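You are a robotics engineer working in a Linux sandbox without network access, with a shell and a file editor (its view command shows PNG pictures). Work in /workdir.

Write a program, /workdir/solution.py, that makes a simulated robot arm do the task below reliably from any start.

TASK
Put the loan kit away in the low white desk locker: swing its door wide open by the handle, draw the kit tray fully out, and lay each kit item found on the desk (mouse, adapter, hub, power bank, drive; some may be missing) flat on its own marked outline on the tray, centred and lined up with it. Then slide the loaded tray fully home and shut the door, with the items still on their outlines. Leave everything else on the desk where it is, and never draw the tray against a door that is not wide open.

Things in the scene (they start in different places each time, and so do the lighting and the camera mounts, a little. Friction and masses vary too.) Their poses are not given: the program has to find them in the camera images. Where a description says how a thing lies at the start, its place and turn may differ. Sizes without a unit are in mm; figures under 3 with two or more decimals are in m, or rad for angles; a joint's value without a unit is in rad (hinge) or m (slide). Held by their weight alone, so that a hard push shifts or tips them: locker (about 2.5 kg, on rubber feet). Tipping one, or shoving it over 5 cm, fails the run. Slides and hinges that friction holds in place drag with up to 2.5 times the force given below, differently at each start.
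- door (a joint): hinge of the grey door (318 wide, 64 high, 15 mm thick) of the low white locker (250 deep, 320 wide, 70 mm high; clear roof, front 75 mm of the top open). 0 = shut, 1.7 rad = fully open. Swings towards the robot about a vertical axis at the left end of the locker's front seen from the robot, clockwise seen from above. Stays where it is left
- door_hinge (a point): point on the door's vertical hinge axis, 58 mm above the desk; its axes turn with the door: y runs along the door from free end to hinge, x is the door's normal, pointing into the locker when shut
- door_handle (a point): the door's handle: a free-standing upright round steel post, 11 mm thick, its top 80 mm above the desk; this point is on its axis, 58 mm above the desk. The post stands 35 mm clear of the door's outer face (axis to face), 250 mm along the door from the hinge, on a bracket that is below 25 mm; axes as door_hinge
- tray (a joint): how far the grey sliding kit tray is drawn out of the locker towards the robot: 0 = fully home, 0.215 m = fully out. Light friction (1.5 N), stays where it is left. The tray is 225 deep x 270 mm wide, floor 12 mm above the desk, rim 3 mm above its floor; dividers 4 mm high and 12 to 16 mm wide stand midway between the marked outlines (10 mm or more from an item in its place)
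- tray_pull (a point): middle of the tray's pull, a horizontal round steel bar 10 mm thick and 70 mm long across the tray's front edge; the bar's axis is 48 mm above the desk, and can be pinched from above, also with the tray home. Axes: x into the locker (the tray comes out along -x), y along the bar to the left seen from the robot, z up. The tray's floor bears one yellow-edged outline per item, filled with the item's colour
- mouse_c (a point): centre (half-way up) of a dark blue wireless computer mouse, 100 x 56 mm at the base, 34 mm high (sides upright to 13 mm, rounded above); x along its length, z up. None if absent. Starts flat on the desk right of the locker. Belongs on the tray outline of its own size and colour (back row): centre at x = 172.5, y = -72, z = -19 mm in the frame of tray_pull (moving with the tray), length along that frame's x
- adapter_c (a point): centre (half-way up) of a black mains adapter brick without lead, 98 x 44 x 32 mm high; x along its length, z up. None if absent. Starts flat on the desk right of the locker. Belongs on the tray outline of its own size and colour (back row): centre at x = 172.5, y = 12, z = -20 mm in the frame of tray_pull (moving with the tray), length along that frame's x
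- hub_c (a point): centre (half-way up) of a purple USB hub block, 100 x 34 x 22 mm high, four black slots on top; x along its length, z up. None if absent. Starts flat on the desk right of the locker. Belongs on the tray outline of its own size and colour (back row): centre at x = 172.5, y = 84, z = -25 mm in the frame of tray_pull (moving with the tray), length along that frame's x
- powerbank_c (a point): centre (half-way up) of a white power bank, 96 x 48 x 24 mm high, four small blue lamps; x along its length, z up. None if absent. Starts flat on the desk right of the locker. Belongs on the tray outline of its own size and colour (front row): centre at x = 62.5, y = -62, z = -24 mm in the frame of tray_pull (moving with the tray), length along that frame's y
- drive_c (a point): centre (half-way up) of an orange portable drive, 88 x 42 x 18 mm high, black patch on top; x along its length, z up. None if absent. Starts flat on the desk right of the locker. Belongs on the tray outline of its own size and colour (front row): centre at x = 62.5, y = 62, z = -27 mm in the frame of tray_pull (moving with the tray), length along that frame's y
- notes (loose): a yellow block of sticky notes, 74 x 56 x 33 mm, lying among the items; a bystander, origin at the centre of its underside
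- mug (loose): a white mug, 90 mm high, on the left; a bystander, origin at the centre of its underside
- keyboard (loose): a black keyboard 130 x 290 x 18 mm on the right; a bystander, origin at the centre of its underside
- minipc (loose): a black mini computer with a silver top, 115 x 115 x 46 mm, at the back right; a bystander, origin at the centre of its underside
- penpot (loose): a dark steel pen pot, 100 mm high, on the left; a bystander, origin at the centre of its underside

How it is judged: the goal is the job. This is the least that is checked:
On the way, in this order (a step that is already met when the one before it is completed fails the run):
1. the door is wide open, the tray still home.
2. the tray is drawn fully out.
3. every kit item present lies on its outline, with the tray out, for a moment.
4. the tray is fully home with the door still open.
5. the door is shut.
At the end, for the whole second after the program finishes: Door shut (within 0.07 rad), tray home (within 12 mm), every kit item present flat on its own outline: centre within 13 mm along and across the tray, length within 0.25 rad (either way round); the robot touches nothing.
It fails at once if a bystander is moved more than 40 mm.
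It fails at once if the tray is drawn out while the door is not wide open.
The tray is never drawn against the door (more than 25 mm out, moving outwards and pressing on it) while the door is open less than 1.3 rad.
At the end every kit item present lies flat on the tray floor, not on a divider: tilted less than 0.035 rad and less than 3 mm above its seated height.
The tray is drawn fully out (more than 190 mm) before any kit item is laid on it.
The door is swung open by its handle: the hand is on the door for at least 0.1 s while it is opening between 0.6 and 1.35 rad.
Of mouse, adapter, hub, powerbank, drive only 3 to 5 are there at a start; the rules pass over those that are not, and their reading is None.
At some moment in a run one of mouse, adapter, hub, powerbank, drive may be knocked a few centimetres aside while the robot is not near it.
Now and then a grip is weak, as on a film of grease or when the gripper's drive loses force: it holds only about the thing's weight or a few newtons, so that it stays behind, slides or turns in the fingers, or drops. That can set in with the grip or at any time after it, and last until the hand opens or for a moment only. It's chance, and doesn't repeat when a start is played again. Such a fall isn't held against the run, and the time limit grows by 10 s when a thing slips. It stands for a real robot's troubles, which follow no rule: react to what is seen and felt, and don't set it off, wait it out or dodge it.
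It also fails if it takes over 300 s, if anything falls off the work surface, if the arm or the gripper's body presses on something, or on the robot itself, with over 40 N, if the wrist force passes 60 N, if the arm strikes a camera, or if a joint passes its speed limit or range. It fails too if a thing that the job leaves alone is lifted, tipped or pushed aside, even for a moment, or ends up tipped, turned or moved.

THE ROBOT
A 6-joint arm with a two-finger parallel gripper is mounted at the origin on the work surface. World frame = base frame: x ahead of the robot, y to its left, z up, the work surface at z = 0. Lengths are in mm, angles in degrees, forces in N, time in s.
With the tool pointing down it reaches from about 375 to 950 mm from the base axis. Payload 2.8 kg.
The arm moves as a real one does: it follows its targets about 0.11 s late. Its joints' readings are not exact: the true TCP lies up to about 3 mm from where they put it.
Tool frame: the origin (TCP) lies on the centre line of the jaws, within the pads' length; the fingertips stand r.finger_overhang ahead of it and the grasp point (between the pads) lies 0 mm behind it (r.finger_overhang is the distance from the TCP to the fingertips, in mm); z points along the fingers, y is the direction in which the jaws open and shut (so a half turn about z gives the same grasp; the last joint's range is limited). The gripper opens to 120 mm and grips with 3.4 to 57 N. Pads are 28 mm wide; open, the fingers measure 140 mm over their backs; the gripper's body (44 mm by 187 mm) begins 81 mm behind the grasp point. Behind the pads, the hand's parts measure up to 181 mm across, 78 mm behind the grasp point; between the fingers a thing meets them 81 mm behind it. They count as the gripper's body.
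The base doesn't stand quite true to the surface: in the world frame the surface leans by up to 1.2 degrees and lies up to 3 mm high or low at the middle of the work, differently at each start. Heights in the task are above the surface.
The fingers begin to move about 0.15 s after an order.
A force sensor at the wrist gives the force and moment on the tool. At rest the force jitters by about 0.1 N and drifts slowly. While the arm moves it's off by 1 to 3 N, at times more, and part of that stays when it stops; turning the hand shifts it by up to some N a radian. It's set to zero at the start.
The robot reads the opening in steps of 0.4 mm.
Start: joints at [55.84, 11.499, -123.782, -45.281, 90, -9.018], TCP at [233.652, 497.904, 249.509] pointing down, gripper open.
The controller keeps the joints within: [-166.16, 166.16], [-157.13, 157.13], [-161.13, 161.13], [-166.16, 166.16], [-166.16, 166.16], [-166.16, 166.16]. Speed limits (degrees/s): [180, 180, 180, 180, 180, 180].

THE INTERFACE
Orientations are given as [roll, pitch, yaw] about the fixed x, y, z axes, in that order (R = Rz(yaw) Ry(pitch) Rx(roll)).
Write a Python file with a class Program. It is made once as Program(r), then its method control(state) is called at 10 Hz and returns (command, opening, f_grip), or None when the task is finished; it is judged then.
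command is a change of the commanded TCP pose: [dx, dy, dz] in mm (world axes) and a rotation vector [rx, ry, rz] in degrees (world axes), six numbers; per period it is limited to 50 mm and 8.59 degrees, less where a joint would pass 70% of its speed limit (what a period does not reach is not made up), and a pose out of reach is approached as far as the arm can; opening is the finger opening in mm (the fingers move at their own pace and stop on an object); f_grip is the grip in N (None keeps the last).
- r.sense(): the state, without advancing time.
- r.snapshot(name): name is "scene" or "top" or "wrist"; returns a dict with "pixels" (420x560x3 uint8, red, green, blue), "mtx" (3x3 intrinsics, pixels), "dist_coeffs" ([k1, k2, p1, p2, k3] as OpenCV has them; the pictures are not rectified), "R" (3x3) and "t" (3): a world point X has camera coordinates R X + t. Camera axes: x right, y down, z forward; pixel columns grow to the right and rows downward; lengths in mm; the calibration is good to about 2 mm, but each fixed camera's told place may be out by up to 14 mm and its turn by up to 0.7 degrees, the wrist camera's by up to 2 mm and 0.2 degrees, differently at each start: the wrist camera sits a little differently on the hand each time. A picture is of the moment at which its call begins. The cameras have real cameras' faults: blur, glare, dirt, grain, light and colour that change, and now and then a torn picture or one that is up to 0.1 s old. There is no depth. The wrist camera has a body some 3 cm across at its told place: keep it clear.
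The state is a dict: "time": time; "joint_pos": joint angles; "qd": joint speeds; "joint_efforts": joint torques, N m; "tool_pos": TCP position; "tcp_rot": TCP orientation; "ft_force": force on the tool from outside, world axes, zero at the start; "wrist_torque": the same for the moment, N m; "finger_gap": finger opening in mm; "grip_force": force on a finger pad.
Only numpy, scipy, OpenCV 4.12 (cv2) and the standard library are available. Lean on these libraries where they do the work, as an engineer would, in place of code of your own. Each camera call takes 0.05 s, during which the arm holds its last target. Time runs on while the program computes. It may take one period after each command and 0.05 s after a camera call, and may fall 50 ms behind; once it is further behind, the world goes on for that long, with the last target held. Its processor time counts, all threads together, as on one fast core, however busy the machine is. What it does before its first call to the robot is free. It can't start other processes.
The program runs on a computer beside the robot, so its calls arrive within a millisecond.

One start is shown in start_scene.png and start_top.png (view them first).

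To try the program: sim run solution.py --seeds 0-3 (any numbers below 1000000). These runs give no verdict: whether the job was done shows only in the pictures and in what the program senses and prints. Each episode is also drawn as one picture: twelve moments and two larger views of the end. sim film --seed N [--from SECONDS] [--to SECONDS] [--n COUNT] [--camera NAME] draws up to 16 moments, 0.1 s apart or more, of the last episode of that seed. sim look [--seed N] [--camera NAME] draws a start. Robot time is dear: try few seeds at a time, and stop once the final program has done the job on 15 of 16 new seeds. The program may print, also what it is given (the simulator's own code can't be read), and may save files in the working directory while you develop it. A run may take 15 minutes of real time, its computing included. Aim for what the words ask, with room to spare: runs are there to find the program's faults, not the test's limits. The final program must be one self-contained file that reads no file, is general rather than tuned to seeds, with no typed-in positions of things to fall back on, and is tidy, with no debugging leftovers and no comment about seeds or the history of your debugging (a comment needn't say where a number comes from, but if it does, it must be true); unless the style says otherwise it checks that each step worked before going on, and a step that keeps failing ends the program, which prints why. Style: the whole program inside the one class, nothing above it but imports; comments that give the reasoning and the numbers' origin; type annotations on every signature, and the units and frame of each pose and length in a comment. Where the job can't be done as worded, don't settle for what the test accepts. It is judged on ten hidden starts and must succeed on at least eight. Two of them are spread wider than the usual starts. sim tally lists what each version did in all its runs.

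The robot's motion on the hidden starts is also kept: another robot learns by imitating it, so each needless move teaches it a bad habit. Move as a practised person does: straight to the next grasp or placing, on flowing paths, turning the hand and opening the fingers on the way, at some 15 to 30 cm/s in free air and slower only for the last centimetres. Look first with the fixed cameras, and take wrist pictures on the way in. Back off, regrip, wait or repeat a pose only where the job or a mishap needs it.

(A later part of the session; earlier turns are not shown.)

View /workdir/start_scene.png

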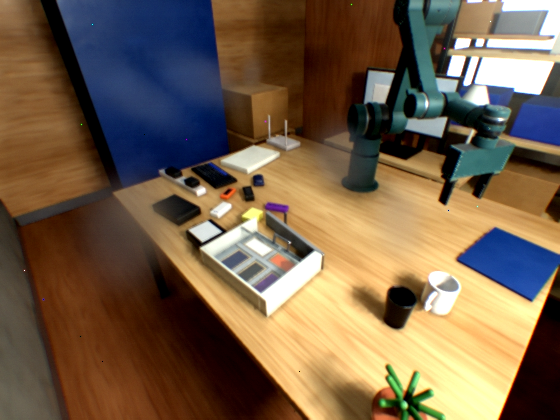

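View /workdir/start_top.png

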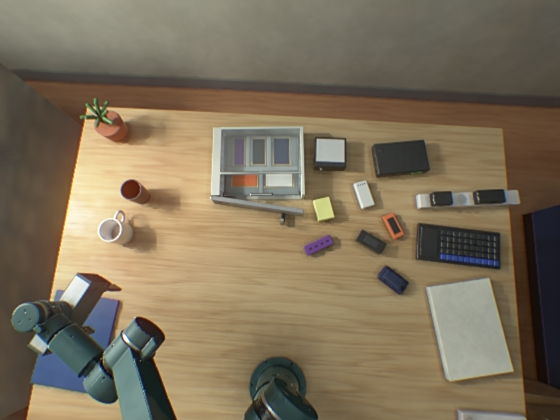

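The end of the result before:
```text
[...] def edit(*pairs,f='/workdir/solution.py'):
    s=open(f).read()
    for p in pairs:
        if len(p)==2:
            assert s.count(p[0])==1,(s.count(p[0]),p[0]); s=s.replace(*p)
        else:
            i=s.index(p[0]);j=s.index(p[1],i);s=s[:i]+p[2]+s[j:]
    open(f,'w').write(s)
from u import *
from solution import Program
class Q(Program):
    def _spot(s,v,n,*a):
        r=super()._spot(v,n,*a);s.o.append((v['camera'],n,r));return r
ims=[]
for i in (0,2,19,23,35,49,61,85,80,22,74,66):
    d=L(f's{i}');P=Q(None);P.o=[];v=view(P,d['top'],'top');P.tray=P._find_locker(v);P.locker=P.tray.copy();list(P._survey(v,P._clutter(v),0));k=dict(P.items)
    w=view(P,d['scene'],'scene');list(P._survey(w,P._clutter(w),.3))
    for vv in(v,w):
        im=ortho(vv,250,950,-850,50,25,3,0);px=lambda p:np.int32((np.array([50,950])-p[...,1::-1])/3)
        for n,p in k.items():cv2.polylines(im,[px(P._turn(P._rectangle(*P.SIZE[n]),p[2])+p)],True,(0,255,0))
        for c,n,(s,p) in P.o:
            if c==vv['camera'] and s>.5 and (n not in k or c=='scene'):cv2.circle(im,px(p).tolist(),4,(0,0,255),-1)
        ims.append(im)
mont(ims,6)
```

```bash
cd /workdir && sed -n 270,313p solution.py; echo ......; sed -n 519,900p solution.py
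```

```bash
cd /workdir && sed -n 900,1300p solution.py
```

```text
                points += list(side)
                normals += [self._turn(b - a, 90) / np.linalg.norm(b - a)] * len(side)
        points, normals = np.array(points), np.array(normals)
        yellow = self._yellow(view)
        wide = cv2.GaussianBlur(np.minimum(yellow, 40), (0, 0), 2)
        shifts = self._grid(np.zeros(3), int(search / 3), 3).reshape(-1, 1, 3)
        best, guess = -1.0, self.tray
        for yaw in (-4, -2, 0, 2, 4) if search > 20 else (0,):
            frame = self.tray + [0, 0, 0, 0, 0, yaw]
            scores = self._sample(wide, self._project(view, self._world(frame, points[::2]) + shifts)).sum(1)
            if scores.max() > best:
                best, guess = scores.max(), frame + np.r_[shifts[scores.argmax(), 0], 0, 0, 0]
        frame, lean = guess, 3.0 if self.measured else 0.2  # the desk's lean, once known, is kept
        for span in (6.0, 3.5):
            offsets = np.linspace(-span, span, 41)
            across = points[:, None] + normals[:, None] * offsets[:, None]
            profile = self._sample(yellow, self._project(view, self._world(frame, across)))
            peak = profile.max(1)
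            seen = (peak > 12) & (profile[:, [0, -1]].max(1) < 0.6 * peak)
            if seen.sum() < 25:
                return None
            weight = np.maximum(profile[seen] - peak[seen, None] / 2, 0)[..., None]
            rays = self._world(frame, (across[seen] * weight).sum(1) / weight.sum(1)) - view["eye"]

            def misfit(trial: np.ndarray) -> np.ndarray:
                """mm from each line to where its ray meets the floor, then a weak prior."""
                eye, ray = self._local(trial, view["eye"]), rays @ self._axes(trial)
                hit = eye + ray * ((self.TRAY_FLOOR - eye[2]) / ray[:, 2:])
                return np.r_[((hit - points[seen]) * normals[seen]).sum(1),
                             (trial - guess) * [0.02, 0.02, 0.02, lean, lean, 0.05]]

            fit = least_squares(misfit, frame, loss="soft_l1", f_scale=0.3, max_nfev=15)
            frame = fit.x
        good = np.abs(fit.fun[:-6]) < 0.7
        both_ways = np.abs(normals[seen][good]).sum(0)[:2].min() >= 5
        sane = good.mean() > 0.75 and np.abs(frame[3:5]).max() < 2.5
        return (frame, int(good.sum())) if both_ways and sane else None

    def _fit_door(self, view: dict, angles: np.ndarray, drawn: np.ndarray) -> tuple:
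        """The (door angle, tray travel) among those offered for which the edges of the
        door's top, the post and its bracket lie best on edges in the picture."""
        edges = [([side * 7.5, y, self.DOOR_TOP], [1, 0, 0]) for side in (-1, 1) for y in range(-310, -10, 12)]
        edges += [([x, self.POST[1] + side * 7, 22], [0, 1, 0]) for side in (-1, 1) for x in range(-34, -12, 5)]
        for yaw in range(0, 360, 20):
......
    def _shown(self, view: dict, name: str, item: np.ndarray) -> float:
        """The share of a thing's top that a picture would show at an item pose."""
        top = self._footprint(name, item, 0) + [0, 0, self._support(item) + self.SIZE[name][2]]
        return float(self._sample(view["free"], self._project(view, top)).mean())

    def _clutter(self, view: dict) -> Callable:
        """Refers a fixed camera's colours to the locker's white and the wood on its right. Returns
        a penalty for world points on big plain things, whose corners can pass for kit items."""
        step = 4.0
        grid = self._grid(self._world(self.locker, self.ITEM_AREA) + [0, 0, 25], 125, step)
        rgb = self._sample(view["pixels"], self._project(view, grid)).astype(np.float32)
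        log = np.log(cv2.GaussianBlur(rgb, (0, 0), 1) + 10)
        locker = self._project(view, self._world(self.locker, self._grid(np.array([120, 10, 40]), 14, 8)))
        grey = np.log(self._sample(cv2.blur(view["pixels"], (3, 3)), locker) + 10.0).reshape(-1, 3)
        grey = grey[(grey[:, 1] >= np.median(grey[:, 1])) & (grey.max(1) <= np.percentile(grey.max(1), 85))]
        view["grey"] = np.median(grey - grey[:, 1:2], 0).astype(np.float32)
        view["wood"] = np.median(log[55:175, 80:200], (0, 1)) - view["grey"]
        _, labels, stats, _ = cv2.connectedComponentsWithStats(np.uint8(self._likeness(view, log, "plain", step) > 0.8))
        big = (labels > 0) & (stats[labels, cv2.CC_STAT_AREA] * step ** 2 > 18000)  # three mice
        depth = 0.8 * cv2.blur(np.float32(big), (19, 19))
        return lambda points: self._sample(depth, (points[..., :2] - grid[0, 0, :2]) / step)

    def _survey(self, view: dict, clutter: Callable, doubt: float) -> Generator:
        """Adds the things not yet known that a fixed camera shows right of the locker, asking
        for `doubt` more than the usual score. It runs beside the motion, one search a period."""
        middle = self._world(self.locker, self.ITEM_AREA)
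        margin = 15 if view["camera"] == "top" else 35  # the two cameras disagree by some 20 mm

        def barred(points: np.ndarray) -> np.ndarray:
            x, y, _ = np.moveaxis(self._local(self.tray, points), -1, 0)
            return 9.0 * (((x > -30) & (y > -150)) | self._covered(points * [1, 1, 0], set(self.items), margin))

        def penalty(points: np.ndarray) -> np.ndarray:
            return barred(points) + clutter(points) + 9.0 * (np.linalg.norm(points, axis=-1) > 930)

        # First the look-alikes: the computer's top, and the strip's plugs and bare stretches.
        for name in ("minipc", "strip") if view["camera"] == "top" else ():
            if name not in self.items:
                yield
                score, item = self._match(view, name, middle, 480, 8.0, np.arange(0, 180, 6), barred)
                self._dbg("big", name, score)
                if score > 0.7:
                    self.items[name] = item
        found = {}
        for name in [name for name in (*self.SLOT, "notes") if name not in self.items and name not in self.ruled_out]:
            yield
            found[name] = self._spot(view, name, middle, 380, penalty)
        # The rounded mouse scores some 0.2 less than a box.
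        for name in sorted(found, key=lambda name: -found[name][0] - 0.2 * (name == "mouse")):
            # Absent things score up to 0.45, or 0.65 if they are just black or white.
            (score, item), least = found[name], doubt + (0.7 if name in ("powerbank", "adapter") else 0.5)
            if score >= least and barred(item * [1, 1, 0]):
                yield  # a better match has claimed this spot
                score, item = self._spot(view, name, middle, 380, penalty)
            if score >= least:
                self.items[name] = item
        for name, twin in self.TWIN.items():  # a second thing like the one is the other
            if name in self.items and twin not in self.items and twin not in self.ruled_out:
                yield
                score, item = self._spot(view, name, middle, 380, penalty)
                if score >= 0.7 + doubt:
                    self.items[twin] = item

    def _register(self, view: dict) -> bool:
        """Adjusts a wrist picture to the tray in it. Its colours are referred to the dividers'
        grey, as little wood is in sight. Its pose is corrected by the yellow lines, which undoes
        the error of a late picture; returns whether that worked."""
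        dividers = np.linspace([[104.5, -120, 16], [104.5, 0, 16], [125, -27, 16], [125, 50.5, 16], [20, 0, 16]],
                               [[104.5, 0, 16], [104.5, 120, 16], [220, -27, 16], [220, 50.5, 16], [90, 0, 16]], 15)
        pixels = self._project(view, self._world(self.tray, dividers))  # midway between the outlines
        free = self._sample(view["free"], pixels) > 0.99
        if free.sum() > 5:
            view["grey"] = np.log(np.percentile(self._sample(view["pixels"], pixels)[free], 65, 0) + 10).astype(np.float32)
            # Wood as sampled beside that grey, in ordinary pictures and where the grey is clipped.
            clipped = view["grey"][1] > np.log(258)
            view["wood"] = view["grey"][1] + np.array([0.15, -0.1, -0.42] if clipped else [0.05, -0.25, -0.68])
        fit = self._fit_tray(view, 21)
        if fit is None:
            return False
        view["eye"] = self._world(self.tray, self._local(fit[0], view["eye"]))
        view["R"] = view["R"] @ self._axes(fit[0]) @ self._axes(self.tray).T
        view["t"] = -view["R"] @ view["eye"]
        return True

    def _track_tray(self) -> None:
        """Moves the tray frame in x and y towards where a new wrist picture shows the outlines."""
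        view = self._look("wrist")
        fit = self._fit_tray(view, 15)
        if fit is not None:
            # Compare the frames below the hand, where the picture says most.
            below = np.r_[np.clip(self._local(self.tray, self.pose[:3])[:2], [60, -80], [170, 80]), self.TRAY_FLOOR]
            error = self._world(fit[0], below) - self._world(self.tray, below)
            self._dbg("track", error, fit[0][3:] - self.tray[3:], fit[1])
            if abs(error[2]) < 7 and abs(fit[0][5] - self.tray[5]) < 1.5:  # else the picture was late
                self.tray[:2] += 0.5 * error[:2]

    def _offset(self, name: str, item: np.ndarray) -> float:
        """How far an item's sides stand out from their place. The dividers begin at 10 mm."""
        slot = self._slot(name)
        along, across, turn = np.abs(self._turn([*(item - slot)[:2], self._half_turn(item[2] - slot[2])], -slot[2]))
        return max(along, across + 0.7 * turn)  # a degree swings its ends by 0.7 to 0.9 mm

    def _inspect(self, view: dict, afresh: bool = False) -> Generator:
        """Strikes off the placed items that a wrist picture shows are off their outlines: those
        not checked yet, or all if `afresh`. It runs beside the motion, one item a period."""
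        limit = 7.5 if self._register(view) else 13.0
        for name in sorted(self.placed, key=lambda name: np.linalg.norm(self._slot(name)[:2] - self.pose[:2])):
            if (name in self.checked and not afresh) or self._shown(view, name, self._slot(name)) < 0.7:
                continue
            yield
            score, item = self._sight(view, name, self._slot(name), 65)
            self._dbg("check", limit, name, score, self._turn(item - self._slot(name), -self._slot(name)[2]))
            if score > 0.5 and self._offset(name, item) < limit:
                self.checked.add(name)
                self.doubted.discard(name)
            elif name in self.placed:
                # Unless the case is plain, it takes a second picture to cost a regrip.
                if name in self.doubted or (score > 0.8 and self._offset(name, item) > limit + 6):
                    print(f"The {name} is off its outline.")
                    self.placed.remove(name)
                    self.items[name] = item if score > 0.5 else self._slot(name)
                self.doubted.add(name)

    # -------------------------------------------------------------------- motion

    def _step(self, pose: np.ndarray) -> Generator:
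        """Commands a hand pose for one period. Where the elbow would fold to its limit, the
        fingers lean in towards the base just enough to keep the wrist within reach."""
        pose = self.pose + np.clip(pose - self.pose, [-35, -35, -35, -8.2], [35, 35, 35, 8.2])
        radius = np.hypot(*pose[:2])
        # Link lengths fitted to the joint readings; 152 mm from shoulder to joint 4 leaves
        # joint 3 two degrees inside its range.
        tilts = np.radians(np.arange(0, 30, 0.05))
        out = np.sqrt((radius + 229 * np.sin(tilts)) ** 2 - 86 ** 2) - 200 * np.cos(tilts)
        up = pose[2] + 229 * np.cos(tilts) + 200 * np.sin(tilts) - 330
        tilt = tilts[np.argmax(np.hypot(out, up) >= 152)] * np.array([-pose[1], pose[0], 0]) / radius
        rot = Rotation.from_rotvec(self.lean + tilt) * Rotation.from_euler("xz", [180, pose[3]], degrees=True)
        turn = (rot * self.rot.inv()).as_rotvec(degrees=True)
        turn *= 8.5 / max(np.linalg.norm(turn), 8.5)
        command = np.r_[pose[:3] - self.pose[:3], turn]
        self.pose, self.rot = pose, Rotation.from_rotvec(turn, degrees=True) * self.rot
        yield command, self.opening, self.grip

    def _hold(self, periods: int) -> Generator:
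        """Keeps the hand still."""
        for _ in range(periods):
            yield from self._step(self.pose)

    def _arc(self, goal: np.ndarray, lift: float, apex: float, drop: float,
             via: Optional[np.ndarray] = None) -> np.ndarray:
        """Hand poses from here to a goal: straight up to `lift`, on a curve over `apex` (and
        by the world point `via`), straight down from `drop`; heights of the TCP above the
        desk. The hand turns on the curve."""
        start, here, there = self.pose, self._desk(self.pose), self._desk(goal)
        low = max(start[2], here + lift)
        knots = [[*start[:2], low], [*start[:2], max(low, here + apex)],
                 [*goal[:2], there + apex], [*goal[:2], max(goal[2], there + drop)]]
        if via is not None:
            knots.insert(2, [*via[:2], self._desk(via) + apex])
        curve = BSpline(np.r_[0, 0, np.linspace(0, 1, len(knots) - 1), 1, 1], knots, 2)(np.linspace(0, 1, 150))
        run = np.r_[0, np.cumsum(np.linalg.norm(np.diff(curve, axis=0), axis=1) + 1e-6)]
        rate = np.interp(run / run[-1], [0, 0.15, 0.8, 0.95], [0, 1, 1, 0])
        share = np.cumsum(rate * np.gradient(run))
        curve = np.c_[curve, start[3] + (goal[3] - start[3]) * share / share[-1]]
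        return np.vstack([np.linspace(start, curve[0], 20), curve, np.linspace(curve[-1], goal, 30)])

    def _pace(self, path: np.ndarray, speed: float, end_speed: float = 0.0) -> tuple:
        """(hand poses, mm still to go), one per period, along a path: within the limits on
        speed, turn rate and acceleration, and slow over the last centimetres."""
        chords = np.linalg.norm(np.diff(path, axis=0) * [1, 1, 1, 0.3], axis=1)
        path, chords = path[np.r_[True, chords > 1e-3]], chords[chords > 1e-3]
        if len(chords) < 2:
            return path[-1:], np.zeros(1)
        run = np.r_[0, np.cumsum(chords)]
        slope = np.gradient(path, run, axis=0)
        bend = np.linalg.norm(np.gradient(slope[:, :3], run, axis=0), axis=1)
        limit = np.minimum(np.minimum(speed, 35 + 2.6 * (run[-1] - run)),
                           np.minimum(self.TURN_RATE / (np.abs(slope[:, 3]) + 1e-6),
                                      np.sqrt(1.5 * self.ACCEL / (bend + 1e-6)) + 30))
        limit[0], limit[-1] = 0, end_speed
        for i, chord in enumerate(chords):
            limit[i + 1] = min(limit[i + 1], np.sqrt(limit[i] ** 2 + 2 * self.ACCEL * chord))
        for i, chord in reversed(list(enumerate(chords))):
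            limit[i] = min(limit[i], np.sqrt(limit[i + 1] ** 2 + 2 * self.ACCEL * chord))
        times = np.r_[0, np.cumsum(2 * chords / (limit[1:] + limit[:-1]))]
        ticks = np.linspace(0, times[-1], int(np.ceil(times[-1] / self.DT)) + 1)[1:]
        return np.array([np.interp(ticks, times, c) for c in path.T]).T, run[-1] - np.interp(ticks, times, run)

    def _move(self, path: np.ndarray, aim: Optional[Callable] = None, marks: tuple = (),
              carry_on: Optional[Callable] = None, end_speed: float = 0.0) -> Generator:
        """Follows a path through free air. As the distance to go passes each of `marks`,
        aim(last) takes a picture and gives a better goal pose, which is blended in, or None
        to give up. carry_on(mm gone, mm to go) is asked every period. Returns "done",
        "given up", or "touched" if the hand met something on the way down."""
        poses, togo = self._pace(path, self.SPEED, end_speed)
        marks, goal, shift = list(marks), path[-1], np.zeros(4)
        forces = [self.state["ft_force"][2]]
        i = 0
        while i < len(poses):
            if carry_on is not None and not carry_on(togo[0] - togo[i], togo[i]):
                goal = None
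            elif marks and togo[i] < marks[0]:
                marks.pop(0)
                goal = aim(not marks)
            if goal is None:
                stride = poses[i] + shift - self.pose
                for share in (0.65, 0.3) if togo[i] > 70 else ():  # brake gently where there is room
                    yield from self._step(self.pose + share * stride)
                return "given up"
            wanted = goal - path[-1]
            forces.append(self.state["ft_force"][2])
            # Motion alone reads up to 5 N, but little over 1 N on the last, slow stretch.
            self.weight = float(np.median(forces[-16:]))
            if i > 4 and (forces[-1] > self.weight + 8 or (togo[i] < 15 and min(forces[-2:]) > self.weight + 2.6)):
                yield from self._step(np.r_[self.state["tool_pos"] + [0, 0, 1], self.pose[3]])
                return "touched"
            shift += np.clip(0.6 * (wanted - shift), [-14, -14, -14, -5], [14, 14, 14, 5])
            # A late, large correction is finished before the fingers go down beside a thing.
            waiting = 0 < i and togo[i] < 75 and np.abs(wanted - shift).max() > (3 if togo[i] < 45 else 10)
            yield from self._step(poses[i - waiting] + shift)
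            i += not waiting
        return "done"

    def _close(self, grip: float) -> Generator:
        """Shuts the fingers and returns the gap at which they stop."""
        self.opening, self.grip, self.tare = 0.0, grip, np.array(self.state["ft_force"])
        yield from self._hold(2)
        for _ in range(10):
            gap = self.state["finger_gap"]
            yield from self._hold(1)
            if abs(gap - self.state["finger_gap"]) < 0.9 or self.state["grip_force"] > 0.8 * grip:
                break
        return self.state["finger_gap"]

    def _release(self, opening: float) -> Generator:
        """Opens the fingers and waits until they have let go."""
        gap, self.opening = self.state["finger_gap"], opening
        for _ in range(8):
            yield from self._hold(1)
            if self.state["finger_gap"] > min(gap + 4, opening - 1):
                break

    def _guide(self, path: np.ndarray, speed: float, noise: float) -> Generator:
        """Leads a held handle along a path, giving way to forces across it beyond the sensor's
        `noise`, so as not to shove the locker. Ends early at a stop. Returns whether it still holds."""
        poses, togo = self._pace(path - path[0] + self.pose, speed)
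        error = path[0] - self.pose  # made up along the way
        give, drags, slack = np.zeros(4), [], np.array([noise, noise, 2.0])
        ahead = np.gradient(np.vstack([self.pose, poses])[:, :3], axis=0)[1:]
        for tick in range(len(poses) + 6):
            i = min(tick, len(poses) - 1)
            if self.state["finger_gap"] < 6:
                return False
            along = ahead[i] / (np.linalg.norm(ahead[i]) + 1e-9)
            force = self.state["ft_force"] - self.tare
            drags.append(-force @ along)
            # The tray drags with up to 7 N; the locker weighs 25 N.
            if len(drags) > 4 and drags[-1] > (np.median(drags) + 5 if togo[i] < 12 else 16):
                self._dbg("stop", togo[i], drags[-4:])
                yield from self._step(np.r_[self.state["tool_pos"][:2], self.pose[2:]])
                break
            if tick > len(poses):  # under load the joints' friction leaves the arm some mm short
                short = (path[-1, :3] - self.state["tool_pos"]) @ along
                if short < 2.5:
                    break
                give[:3] += along * min(0.25 * short, 1.5)
            across = force + drags[-1] * along
            give[:3] += np.clip(0.08 * (across - np.clip(across, -slack, slack)), -1, 1)  # mm a period per N
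            yield from self._step(poses[i] + give + error * (1 - togo[i] / (togo[0] + 1)))
        self._dbg("guide", give, np.median(drags), max(drags), self.state["finger_gap"])
        return 6 < self.state["finger_gap"] < 16

    # ------------------------------------------------------------- door and tray

    def _first_look(self) -> Generator:
        """Finds the locker and the door's angle in the top camera and starts the survey."""
        for _ in range(self.TRIES):
            view = self._look("top")
            frame = self._find_locker(view)
            if frame is not None:
                self.tray, self.locker = frame, frame.copy()
                self.door, _ = self._fit_door(view, np.arange(0, 45, 0.5), np.zeros(1))
                self.first_clutter = self._clutter(view)
                self.chores.append(self._survey(view, self.first_clutter, 0.0))
                scene = self._look("scene")  # for an item hidden by dirt on the top camera's lens
                self.chores.append(self._survey(scene, self._clutter(scene), 0.3))
                return
            yield from self._hold(2)
        raise RuntimeError("the locker is not to be seen")

    def _reach_post_first(self) -> Generator:
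        """Goes to the post, measuring the locker and the door in wrist pictures on the way."""
        frames, weights, posts = [], [], []

        def aim(last: bool) -> Optional[np.ndarray]:
            view = self._look("wrist")
            fit = self._fit_tray(view, 12 if len(frames) > 1 else 42)
            if fit is not None and fit[1] > 45:
                before = self._world(self.tray, [125, 0, 0])
                frames.append(fit[0])
                weights.append(fit[1] * len(frames) ** 2)  # later pictures are nearer and steadier
                usual = np.abs(np.array(frames) - np.median(frames, 0))[:, :3].max(1) < 4
                self.tray = fit[0]
                posts.append(self._fit_door(view, np.arange(max(self.door - 10, -1), self.door + 10, 0.25), np.arange(9.0)))
                self.tray = np.average(frames, 0, np.array(weights) * (usual + 1e-3))
                self.door, drawn = np.median(posts[-3:], 0)
                self.locker = np.r_[self._world(self.tray, [drawn, 0, 0]), self.tray[3:]]
                self.lean = np.cross([0, 0, 1], self._axes(self.tray)[:, 2])
                # The wrist camera's view of the locker also tells the top camera's error.
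                error = np.r_[(self._world(self.tray, [125, 0, 0]) - before)[:2], 0]
                self.top_shift += error
                self.items = {name: item + error for name, item in self.items.items()}
            self._dbg("first", fit, posts[-1:])
            blocked = (last or len(frames) > 2) and self._in_the_way()
            return None if blocked or (last and not frames) else self._post_pose(self.door)

        path = self._arc(self._post_pose(self.door), 105, 245, 115)
        result = yield from self._approach(path, self.HANDLE_GAP, aim, (235, 185, 140, 100, 65))
        self.measured = bool(frames)
        return result

    def _reach_post(self) -> Generator:
        """Goes to the post once the locker is known, checking the door's angle on the way."""
        angles = [self.door]

        def aim(last: bool) -> np.ndarray:
            angles.append(self._fit_door(self._look("wrist"), angles[0] + np.arange(-10, 10, 0.25),
                                         np.array([self._drawn()]))[0])
            if last and abs(np.median(angles) - self.door) > 1.5:  # else the hand's memory is better
                self.door = float(np.median(angles))
            self._dbg("door", angles)
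            return self._post_pose(self.door)

        path = self._arc(self._post_pose(self.door), 90, 160, 110)
        return (yield from self._approach(path, self.HANDLE_GAP, aim, (110, 65)))

    def _swing_door(self, angle: float) -> Generator:
        """Swings the door to an angle by its post. The post still in the fingers at the end of
        the arc shows that the door came along."""
        for _ in range(self.TRIES):
            if self.measured and angle > 45:
                yield from self._shift_items(self._in_the_way, False)
            if (yield from self._reach_post() if self.measured else self._reach_post_first()) != "done":
                continue
            if 8 < (yield from self._close(8.0)) < 15:  # light, so that the post can slide in the pads
                self._dbg("post", self.state["ft_force"], self.state["tool_pos"] - self.pose[:3])
                arc = np.array([self._post_pose(door) for door in np.linspace(self.door, angle, 120)])
                held = yield from self._guide(arc, 210, 5.0)  # turning the hand offsets the sensor
                self.door = self._door_at(self.state["tool_pos"])
                self._dbg("door now", self.door, self.state["ft_force"])
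                if held and abs(self.door - angle) < (5 if angle > 45 else 2):
                    yield from self._release(30.0)
                    return
            print("The door did not follow the hand.")
            yield from self._release(self.HANDLE_GAP)
            yield from self._rise(230)
            self.door, _ = self._fit_door(self._look("wrist"), np.arange(-1, 99, 0.25), np.array([self._drawn()]))
        raise RuntimeError(f"the door would not swing to {angle:.0f} degrees")

    def _rise(self, height: float) -> Generator:
        """Lifts the hand to a height above the desk."""
        goal = np.r_[self.pose[:2], self._desk(self.pose) + height, self.pose[3]]
        yield from self._move(np.linspace(self.pose, goal, 40))

    def _slide_tray(self, travel: float) -> Generator:
        """One try at sliding the tray by its pull until it is `travel` out. The jaws close
        along the slide, so a pad pushes the bar. Returns whether the tray got there. Before it
        goes home the tray is inspected, as late as the view allows, and left if an item is amiss."""
        homeward = travel < self.STROKE / 2
        pull = [1 if homeward else -1, 0, self.PULL_Z + 1]  # closing jaws ease it off its stop
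        yaw = min(self._yaws(self.tray, self.tray[5] + 90), key=lambda yaw: abs(yaw - self.pose[3]))
        looks = [215, 165, 120] if homeward else []  # mm to go

        def aim(last: bool) -> np.ndarray:
            self._track_tray()
            return np.r_[self._world(self.tray, pull), yaw]

        def carry_on(gone: float, togo: float) -> bool:
            if homeward and gone > 75 and togo > 110:
                self.opening = self.VIEW_GAP
            if looks and togo < looks[0]:
                looks.pop(0)
```

```text
                looks.pop(0)
                self.chores.append(self._inspect(self._look("wrist"), afresh=not looks))
            return not (homeward and self._waiting())

        lift, apex = (65, 225) if homeward else (98, 150)
        path = self._arc(np.r_[self._world(self.tray, pull), yaw], lift, apex, 100)
        if (yield from self._approach(path, self.HANDLE_GAP, aim, (45,), carry_on)) != "done":
            return False
        while homeward and self.chores:
            yield from self._hold(1)
        if homeward and not self._waiting() and self.placed - self.checked:
            yield from self._look_over_tray()
            return False
        if homeward and self._waiting():
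            return False
        held = 7 < (yield from self._close(15.0)) < 14
        if held:
            self._dbg("bar", self.state["ft_force"], self.state["tool_pos"] - self.pose[:3])
            inward = self._axes(self.locker)[:, 0]
            goal = self.pose + np.r_[inward * (self._drawn() - travel), 0]
            held = yield from self._guide(np.linspace(self.pose, goal, 80), 170, 2.5)
            self._shift_tray(inward * self._local(self.tray, self.state["tool_pos"])[0])
            self._dbg("drawn", self._drawn(), self.state["ft_force"])
        yield from self._release(30.0)
        if not held:
            print("The tray did not follow the hand.")
            yield from self._rise(230)
            fit = self._fit_tray(self._look("wrist"), 90)
            if fit is None:
                raise RuntimeError("the tray is not where it should be")
            self._shift_tray((fit[0] - self.tray)[:3] * [1, 1, 0])
        return held and abs(self._drawn() - travel) < 8

    def _shift_tray(self, shift: np.ndarray) -> None:
        """Records that the tray, with the items laid on it, has moved by a world vector."""
        self.tray[:3] += shift
        for name in self.laid:
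            self.items[name] = self.items[name] + shift * [1, 1, 0]

    def _look_over_tray(self) -> Generator:
        """Inspects the placed items from a standstill above the tray."""
        yield from self._hover(self._world(self.tray, [110, 0, 0]), 230)
        self.doubted |= self.placed  # this picture alone decides
        for _ in self._inspect(self._look("wrist"), afresh=True):
            yield from self._hold(1)
        self.checked |= self.placed

    def _hover(self, over: np.ndarray, height: float) -> Generator:
        """Holds the hand `height` above the desk at a world point, its fingers out of the view."""
        def open_when_high(gone: float, togo: float) -> bool:
            if self.pose[2] - self._desk(self.pose) > self.POST_TOP + 40:
                self.opening = self.VIEW_GAP
            return True

        yaw = min(self._yaws(over, self.pose[3]), key=lambda yaw: abs(yaw - self.pose[3]))
        goal = np.r_[over[:2], self._desk(over) + height, self.pose[3] + np.clip(yaw - self.pose[3], -60, 60)]
        yield from self._move(self._arc(goal, 95, height, height), carry_on=open_when_high)
        yield from self._hold(1)

    # --------------------------------------------------------------------- items

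    def _approach(self, path: np.ndarray, opening: float, aim: Callable, marks: tuple,
                  carry_on: Optional[Callable] = None) -> Generator:
        """A _move that sets the fingers' opening once they are clear of what they left."""
        def on_the_way(gone: float, togo: float) -> bool:
            if gone > 55 or togo < 110:
                self.opening = opening
            return carry_on is None or carry_on(gone, togo)

        return (yield from self._move(path, aim, marks, on_the_way))

    def _footprint(self, name: str, item: np.ndarray, margin: float) -> np.ndarray:
        """World points (9, 9, 3), at z = 0, spread over a thing's footprint grown by a margin."""
        length, width, _ = np.array(self.SIZE[name]) + 2 * margin
        return self._turn(self._grid(np.zeros(3), 4, 1 / 8) * [length, width, 0], item[2]) + [item[0], item[1], 0]

    def _covered(self, points: np.ndarray, names: set, margin: float = 0.0) -> np.ndarray:
        """Which world points, at z = 0, lie within a margin of one of the named things."""
        covered = np.zeros(points.shape[:-1], bool)
        for name in names:
            inside = self._turn(points - [*self.items[name][:2], 0], -self.items[name][2])
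            covered |= (np.abs(inside) <= np.array(self.SIZE[name]) / 2 + margin).all(-1)
        return covered

    def _swept(self, points: np.ndarray) -> np.ndarray:
        """Which world points the door (318 wide) or the tray (270 wide) will pass over."""
        x, y, _ = np.moveaxis(self._local(self.locker, points), -1, 0)
        door = np.hypot(x - self.HINGE[0], y - self.HINGE[1]) < 318
        return (x < 0) & (door | ((x > -self.STROKE) & (np.abs(y) < 135)))

    def _in_the_way(self) -> list:
        """The kit items that door or tray would shove, given 8 mm of doubt in the top camera."""
        return [name for name in self._waiting()
                if name not in self.laid and self._swept(self._footprint(name, self.items[name], 8)).any()]

    def _parking(self, name: str) -> np.ndarray:
        """The nearest item pose on bare desk that is out of the way, with room for the fingers."""
        item = self.items[name]
        shifts = self._grid(np.zeros(3), 15, 20).reshape(-1, 3)
        points = self._footprint(name, item, 25).reshape(-1, 3) + shifts[:, None]
        taken = self._swept(points) | (self.first_clutter(points - self.top_shift) > 0.3)
        taken |= self._covered(points, self.items.keys() - {name}) | (self._local(self.locker, points)[..., 1] > -150)
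        near_base = np.linalg.norm(item[:2] + shifts[:, :2], axis=1) < 380
        return item + shifts[np.argmin(np.linalg.norm(shifts, axis=1) + 300 * taken.sum(1) + 1e4 * near_base)]

    def _skyline(self, points: np.ndarray, radius: float) -> np.ndarray:
        """Height above the desk of the door, post, locker or pull within `radius` of world points."""
        local = self._local(self.locker, points)
        x, y, _ = np.moveaxis(local, -1, 0)
        walls = np.hypot(np.minimum(x + 8, 0), np.minimum(np.abs(y + 145) - 5, np.abs(y - 155) - 15).clip(0)) <= radius
        roof = (x > 65 - radius) & (np.abs(y) < 150)
        pull = np.hypot(x + self._drawn(), np.maximum(np.abs(y) - 35, 0)) < radius + 5
        out, run, _ = np.moveaxis(self._turn(local - self.HINGE, self.door), -1, 0)
        door = np.hypot(out, run - np.clip(run, -311, 0)) < radius + 8
        post = np.hypot(out - self.POST[0], run - self.POST[1]) < radius + 6
        return np.select([post, door | walls | roof, pull], [self.POST_TOP, self.LOCKER_TOP, self.PULL_Z + 5], -np.inf)

    def _finger_room(self, name: str, turn: float, along: float) -> float:
        """The free space, up to 26 mm, for fingers on an item's sides (`turn` 0) or ends (90),
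        `along` mm from its centre."""
        item, half = self.items[name], self.SIZE[name][0 if turn else 1] / 2
        rooms = np.arange(2, 26, 2)
        corners = [[[along + x, side * (half + room), 0] for x in (-15, 0, 15) for side in (-1, 1)] for room in rooms]
        points = self._turn(corners, item[2] + turn) + [item[0], item[1], 0]
        blocked = self._skyline(points, 2) > self._support(item) - self._desk(item) + 5
        blocked |= self._covered(points, self.items.keys() - {name})
        return float(np.r_[rooms[blocked.any(1)], 26][0])

    def _pick(self, name: str) -> Generator:
        """Grips an item across its middle, or off centre or by its ends if neighbours crowd it.
        Returns None, or the hold: (its name, the hand's turn from its length, the TCP's offset
        from its centre along the hand's x, the TCP's height above its underside)."""
        grasps = [(0, along) for along in (0, -8, 8, -16, 16, -24, 24)] + [(90, 0)]
        turn, along = max(grasps, key=lambda g: min(self._finger_room(name, *g), 20) - g[0] / 18 - abs(g[1]) / 6)
        room, width = self._finger_room(name, turn, along), self.SIZE[name][0 if turn else 1]
        opening = width + 2 * np.clip(room - 14, 4, 10)  # a finger is 10 mm thick
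        first, slot = self.items[name], self._slot(name)
        yaw = min(self._yaws(first, first[2] + turn), key=lambda yaw: abs(yaw - self.pose[3])
                  + min(abs(yaw - end) for end in self._yaws(slot, slot[2] + turn)))
        offset = along * np.cos(np.radians(yaw - first[2] - turn))
        base = self._support(first) - self._desk(first)
        seen, on_tray, placed = [], 0 < base < 20, len(self.placed)
        # Pads on the upright sides, and fingertips that will clear the tray's 4 mm dividers,
        # even if the item now lies on one.
        above = self.r.finger_overhang + (6.0 if name in ("mouse", "drive") else 8.5) + 2.0 * on_tray
        looks = [95] if self.placed - self.checked else []  # mm gone

        def grasp() -> np.ndarray:
            item = self.items[name]
            hand = yaw + self._half_turn(item[2] + turn - yaw)
            return np.r_[self._turn([offset, 0, above], hand) + [item[0], item[1], self._support(item)], hand]

        def aim(last: bool) -> Optional[np.ndarray]:
            view = self._look("wrist")
            exact = on_tray and self._register(view)
            score, item = self._sight(view, name, self.items[name], 60 if seen else 90)
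            self._dbg("aim", name, score, item, self._shown(view, name, item), exact)
            if score > 0.65 and self._shown(view, name, item) > 0.6:
                if exact and name in self.laid and self._offset(name, item) < 5.5:  # a false alarm
                    self.placed.add(name)
                    self.checked.add(name)
                    self.items[name] = item
                    return None
                seen.append(np.r_[item[:2], first[2] + self._half_turn(item[2] - first[2])])
                self.items[name] = np.median(seen, 0) if len(seen) > 2 else seen[-1]
                if self._finger_room(name, turn, along) < min(room - 4, (opening - width) / 2 + 10):
                    return None  # it lies closer to a neighbour than was thought: plan anew
            if last and not seen:
                self.lost.add(name)
                return None
            return grasp()

        def carry_on(gone: float, togo: float) -> bool:
            if looks and gone > looks[0]:  # rising from the tray: is the last item in its place?
                looks.pop()
                self.chores.insert(0, self._inspect(self._look("wrist")))
            return len(self.placed) == placed or on_tray

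        path = self._clear_arc(grasp(), 68, base + 150, base + 70, self.r.finger_overhang, opening / 2 + 15)
        result = yield from self._approach(path, opening, aim, (122, 84, 52), carry_on)
        self._dbg("pick", name, result, turn, along, opening, self.state["ft_force"])
        if result == "touched":
            tips = self.state["tool_pos"][2] - self.r.finger_overhang - self._support(self.items[name])
            if tips > 11:  # on top of something
                self.lost.add(name)
                return None
            yield from self._step(self.pose + [0, 0, 4, 0])
            above = self.r.finger_overhang + 5
        elif result != "done":
            return None
        closed = yield from self._close(25.0)
        self._dbg("closed", closed, self.state["grip_force"], self.state["ft_force"], self.state["tool_pos"] - self.pose[:3])
        if abs(closed - width) < 5:
            return name, turn, offset, above
        twin = self.TWIN.get(name)
        if twin and not {name, twin} & self.handled and abs(closed - self.SIZE[twin][1]) < 2:
            self.items[name], self.items[twin] = self.items.get(twin), self.items[name]
            if self.items[name] is None:
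                del self.items[name]
            return twin, turn, offset, above
        print(f"The fingers missed the {name}.")
        yield from self._release(opening)
        self.lost.add(name)
        return None

    def _clear_arc(self, goal: np.ndarray, lift: float, apex: float, drop: float, below: float,
                   radius: float, via: Optional[np.ndarray] = None) -> np.ndarray:
        """An _arc, raised where a load that hangs `below` the TCP and spreads `radius` around it
        would come within 10 mm of the top of the door, the locker or the pull."""
        for _ in range(12):
            path = self._arc(goal, lift, apex, drop, via)
            z, top = self._local(self.locker, path[:, :3])[:, 2], self._skyline(path[:, :3], radius)
            gone, togo = (np.linalg.norm(path[:, :2] - end[:2], axis=1) for end in (path[0], goal))
            low = (z - below < top + 10) & (gone > 6) & (togo > 6)
            if not low.any():
                break
            lift += 6 * (low & (gone < togo)).any()
            drop += 6 * (low & (gone >= togo)).any()
            apex = max(apex, lift + 25, drop + 25)
        return path

    def _place(self, name: str, turn: float, along: float, above: float, parking: Optional[np.ndarray]) -> Generator:
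        """Carries the held item to its outline, or else to the item pose `parking`, sets it down
        by feel and lets go. Returns False, still holding it, if something lies on the outline."""
        def target() -> np.ndarray:
            return self._slot(name) if parking is None else parking

        (length, width, height), origin = self.SIZE[name], self.items[name]
        length, width = (width, length) if turn else (length, width)  # along the hand's x and y
        yaw = min(self._yaws(target(), target()[2] + turn, 158), key=lambda yaw: abs(yaw - self.pose[3]))
        margin = 2.5  # the descent is by feel from this far above the floor
        self.held = np.vstack([self._rectangle(length + 8, width + 2, z) for z in (above, above - height)]) - [along, 0, 0]
        self.checked.clear()
        trail = []

        def goal() -> np.ndarray:
            return np.r_[self._turn([along, 0, above + margin], yaw) + [*target()[:2], self._support(target())], yaw]

        def aim(last: bool) -> np.ndarray:
            if last:
                self._track_tray()
            elif self.placed:  # one of them may have been knocked onto this outline
                self.chores.insert(0, self._inspect(self._look("wrist")))
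            return goal()

        def holding() -> bool:
            return self.state["finger_gap"] > width - 7

        def carry_on(gone: float, togo: float) -> bool:
            trail.append(self.state["tool_pos"])
            strays = self.laid - self.placed if parking is None else set()
            return holding() and not self._covered(self._footprint(name, target(), 14), strays).any()

        # From beside the locker, go round its front corner: nothing is carried over the locker.
        (x0, y0, _), (x1, y1, _) = self._local(self.locker, [self.pose[:3], goal()[:3]])
        crosses = y0 < -150 < y1 and np.interp(-150, [y0, y1], [x0, x1]) > -30
        via = self._world(self.locker, [-65, max(y0, -200), 0]) if crosses else None
        scale = np.clip(np.hypot(x1 - x0, y1 - y0) / 70, 0.5, 1)  # a short hop needs less height
        path = self._clear_arc(goal(), *(above + scale * np.array([42, 80, 50])), above, 56, via)
        result = yield from self._move(path, aim, (100, 35) if parking is None else (), carry_on, 12.0)
        if result == "done":
            # Some 3 N on the drawn tray rock the locker, so the touch is light and its depth bounded.
            forces = [self.state["ft_force"][2]]
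            while forces[-1] < min(np.mean(forces[:2]), self.weight + 0.7) + 1.6 and len(forces) < 9:
                yield from self._step(self.pose - [0, 0, 1.0, 0])
                forces.append(self.state["ft_force"][2])
            self._dbg("forces", self.weight, forces)
        early = self.state["tool_pos"][2] - (goal()[2] - margin)
        self._dbg("place", name, result, early, self.state["ft_force"], self.state["tool_pos"] - self.pose[:3], self.state["finger_gap"])
        if parking is None and holding() and (result == "given up" or (result == "touched" and early > 9)):
            print(f"Something lies on the outline of the {name}.")
            return False
        self.held = None
        self.checked.clear()
        if not holding():
            print(f"The {name} slipped from the fingers.")
            self.items[name] = np.r_[trail[-5:][0][:2], self.pose[3]]  # it fell before the fingers shut
            self.lost.add(name)
            return True
        self.opening = width + 9.0
        yield from self._step(np.r_[self.pose[:2], self.state["tool_pos"][2] + 0.3, self.pose[3]])
        self.items[name] = target()
        # Meeting the floor early means that the desk at the pick-up lay lower than thought.
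        lever = origin[:2] - self.pose[:2]
        if abs(early) < 6 and np.linalg.norm(lever) > 150 and self.attempts[name] == 1:
            self.touches += 1
            self.slope -= early * lever / (lever @ lever + 150 ** 2) / (self.touches + 1)
        if parking is None:
            self.placed.add(name)
            self.laid.add(name)
            self.doubted.discard(name)
            self._refresh()
        yield from self._release(width + 9.0)
        return True

    def _waiting(self) -> list:
        """The kit items still to be placed, in order: strays on the tray first, hemmed-in ones last."""
        names = [name for name in self.SLOT if name in self.items and name not in self.placed]
        return sorted(names, key=lambda name: (not self._swept(self._footprint(name, self.items[name], 0)).any(),
                                               name not in self.handled, self._finger_room(name, 0, 0) < 18))

    def _refresh(self) -> None:
        """With the arm over the tray the top camera sees the desk: follows the next item, in
        case it was knocked aside, and looks again for any that glare has hidden so far."""
        view = self._look("top")
        clutter = self._clutter(view)
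        for name in self._waiting()[:1]:
            score, item = self._spot(view, name, self.items[name], 90, clutter)
            self._dbg("refresh", name, score, item, self.items[name])
            if score > 0.8 and self._support(item) == self._desk(item):
                self.items[name] = item
        self.chores.append(self._survey(view, clutter, 0.25))

    def _find_again(self, name: str) -> Generator:
        """Looks down on where an item was lost, from higher up if need be."""
        self.lost.discard(name)
        near = self.items[name]
        for height, radius in ((150, 110), (300, 240)):
            yield from self._hover(near, height)
            view = self._look("wrist")
            if self._support(near) > self._desk(near):
                self._register(view)
            score, item = self._sight(view, name, near, radius)
            self._dbg("again", name, score, item)
            if score > 0.7:
                self.items[name] = item
                return
        if name in self.laid:
            print(f"The {name} cannot be made out, but it was felt to seat and is nowhere else.")
            self.placed.add(name)
            self.checked.add(name)
            return
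        if name in self.handled:
            raise RuntimeError(f"the {name} is lost")
        print(f"What looked like the {name} is something else.")
        self.ruled_out.add(name)
        del self.items[name]

    def _shift_items(self, pending: Callable, to_tray: bool) -> Generator:
        """Moves the kit items that pending() names to their outlines, or else out of the way."""
        while pending():
            name = pending()[0]
            if name in self.lost:
                yield from self._find_again(name)
                continue
            self.attempts[name] += 1
            if self.attempts[name] > self.TRIES + 2:
                raise RuntimeError(f"the {name} could not be put in its place")
            hold = yield from self._pick(name)
            if hold is None:
                continue
            name = hold[0]
            self.handled.add(name)
            self.laid.discard(name)
            if not (yield from self._place(*hold, None if to_tray else self._parking(name))):
                yield from self._place(*hold, self._parking(name))
                yield from self._look_over_tray()

    def _job(self) -> Generator:
        """The whole task. The hand withdraws over the clear roof for a last look: the locker is
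        opened again only if an item has been knocked aside since the tray went home."""
        yield from self._first_look()
        for _ in range(2):
            yield from self._swing_door(self.DOOR_OPEN)
            self._dbg("items", self.items, self.top_shift)
            for _ in range(self.TRIES):
                if (yield from self._slide_tray(self.STROKE)):
                    break
            else:
                raise RuntimeError("the tray would not come out")
            self._refresh()
            for _ in range(2 * self.TRIES):
                yield from self._shift_items(self._waiting, True)
                if (yield from self._slide_tray(0.0)):
                    break
            else:
                raise RuntimeError("the tray would not go home")
            yield from self._swing_door(0.0)
            if (yield from self._last_look()):
                print(f"Put away: {', '.join(sorted(self.placed))}.")
                return
        raise RuntimeError("the items do not stay on their outlines")

    def _last_look(self) -> Generator:
        """Leaves the door and returns whether the items are still in place. The roof's sheen and
        its front bar spoil the view, so only a plain sighting well off an outline counts."""
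        yield from self._hover(self._world(self.tray, [105, -40, 0]), 220)
        view, count = self._look("wrist"), len(self.placed)
        for name in sorted(self.placed) if self._register(view) else ():
            score, item = self._sight(view, name, self._slot(name), 55)
            stayed = self._match(view, name, self._slot(name), 4.5, 1.5, self._slot(name)[2:])[0]
            self._dbg("last", name, score, stayed, self._offset(name, item))
            if score > max(0.65, stayed + 0.1) and self._offset(name, item) > 11:
                print(f"The {name} is off its outline.")
                self.placed.remove(name)
                self.items[name] = item
        return len(self.placed) == count

    def _dbg(self, *a):
        pass
```

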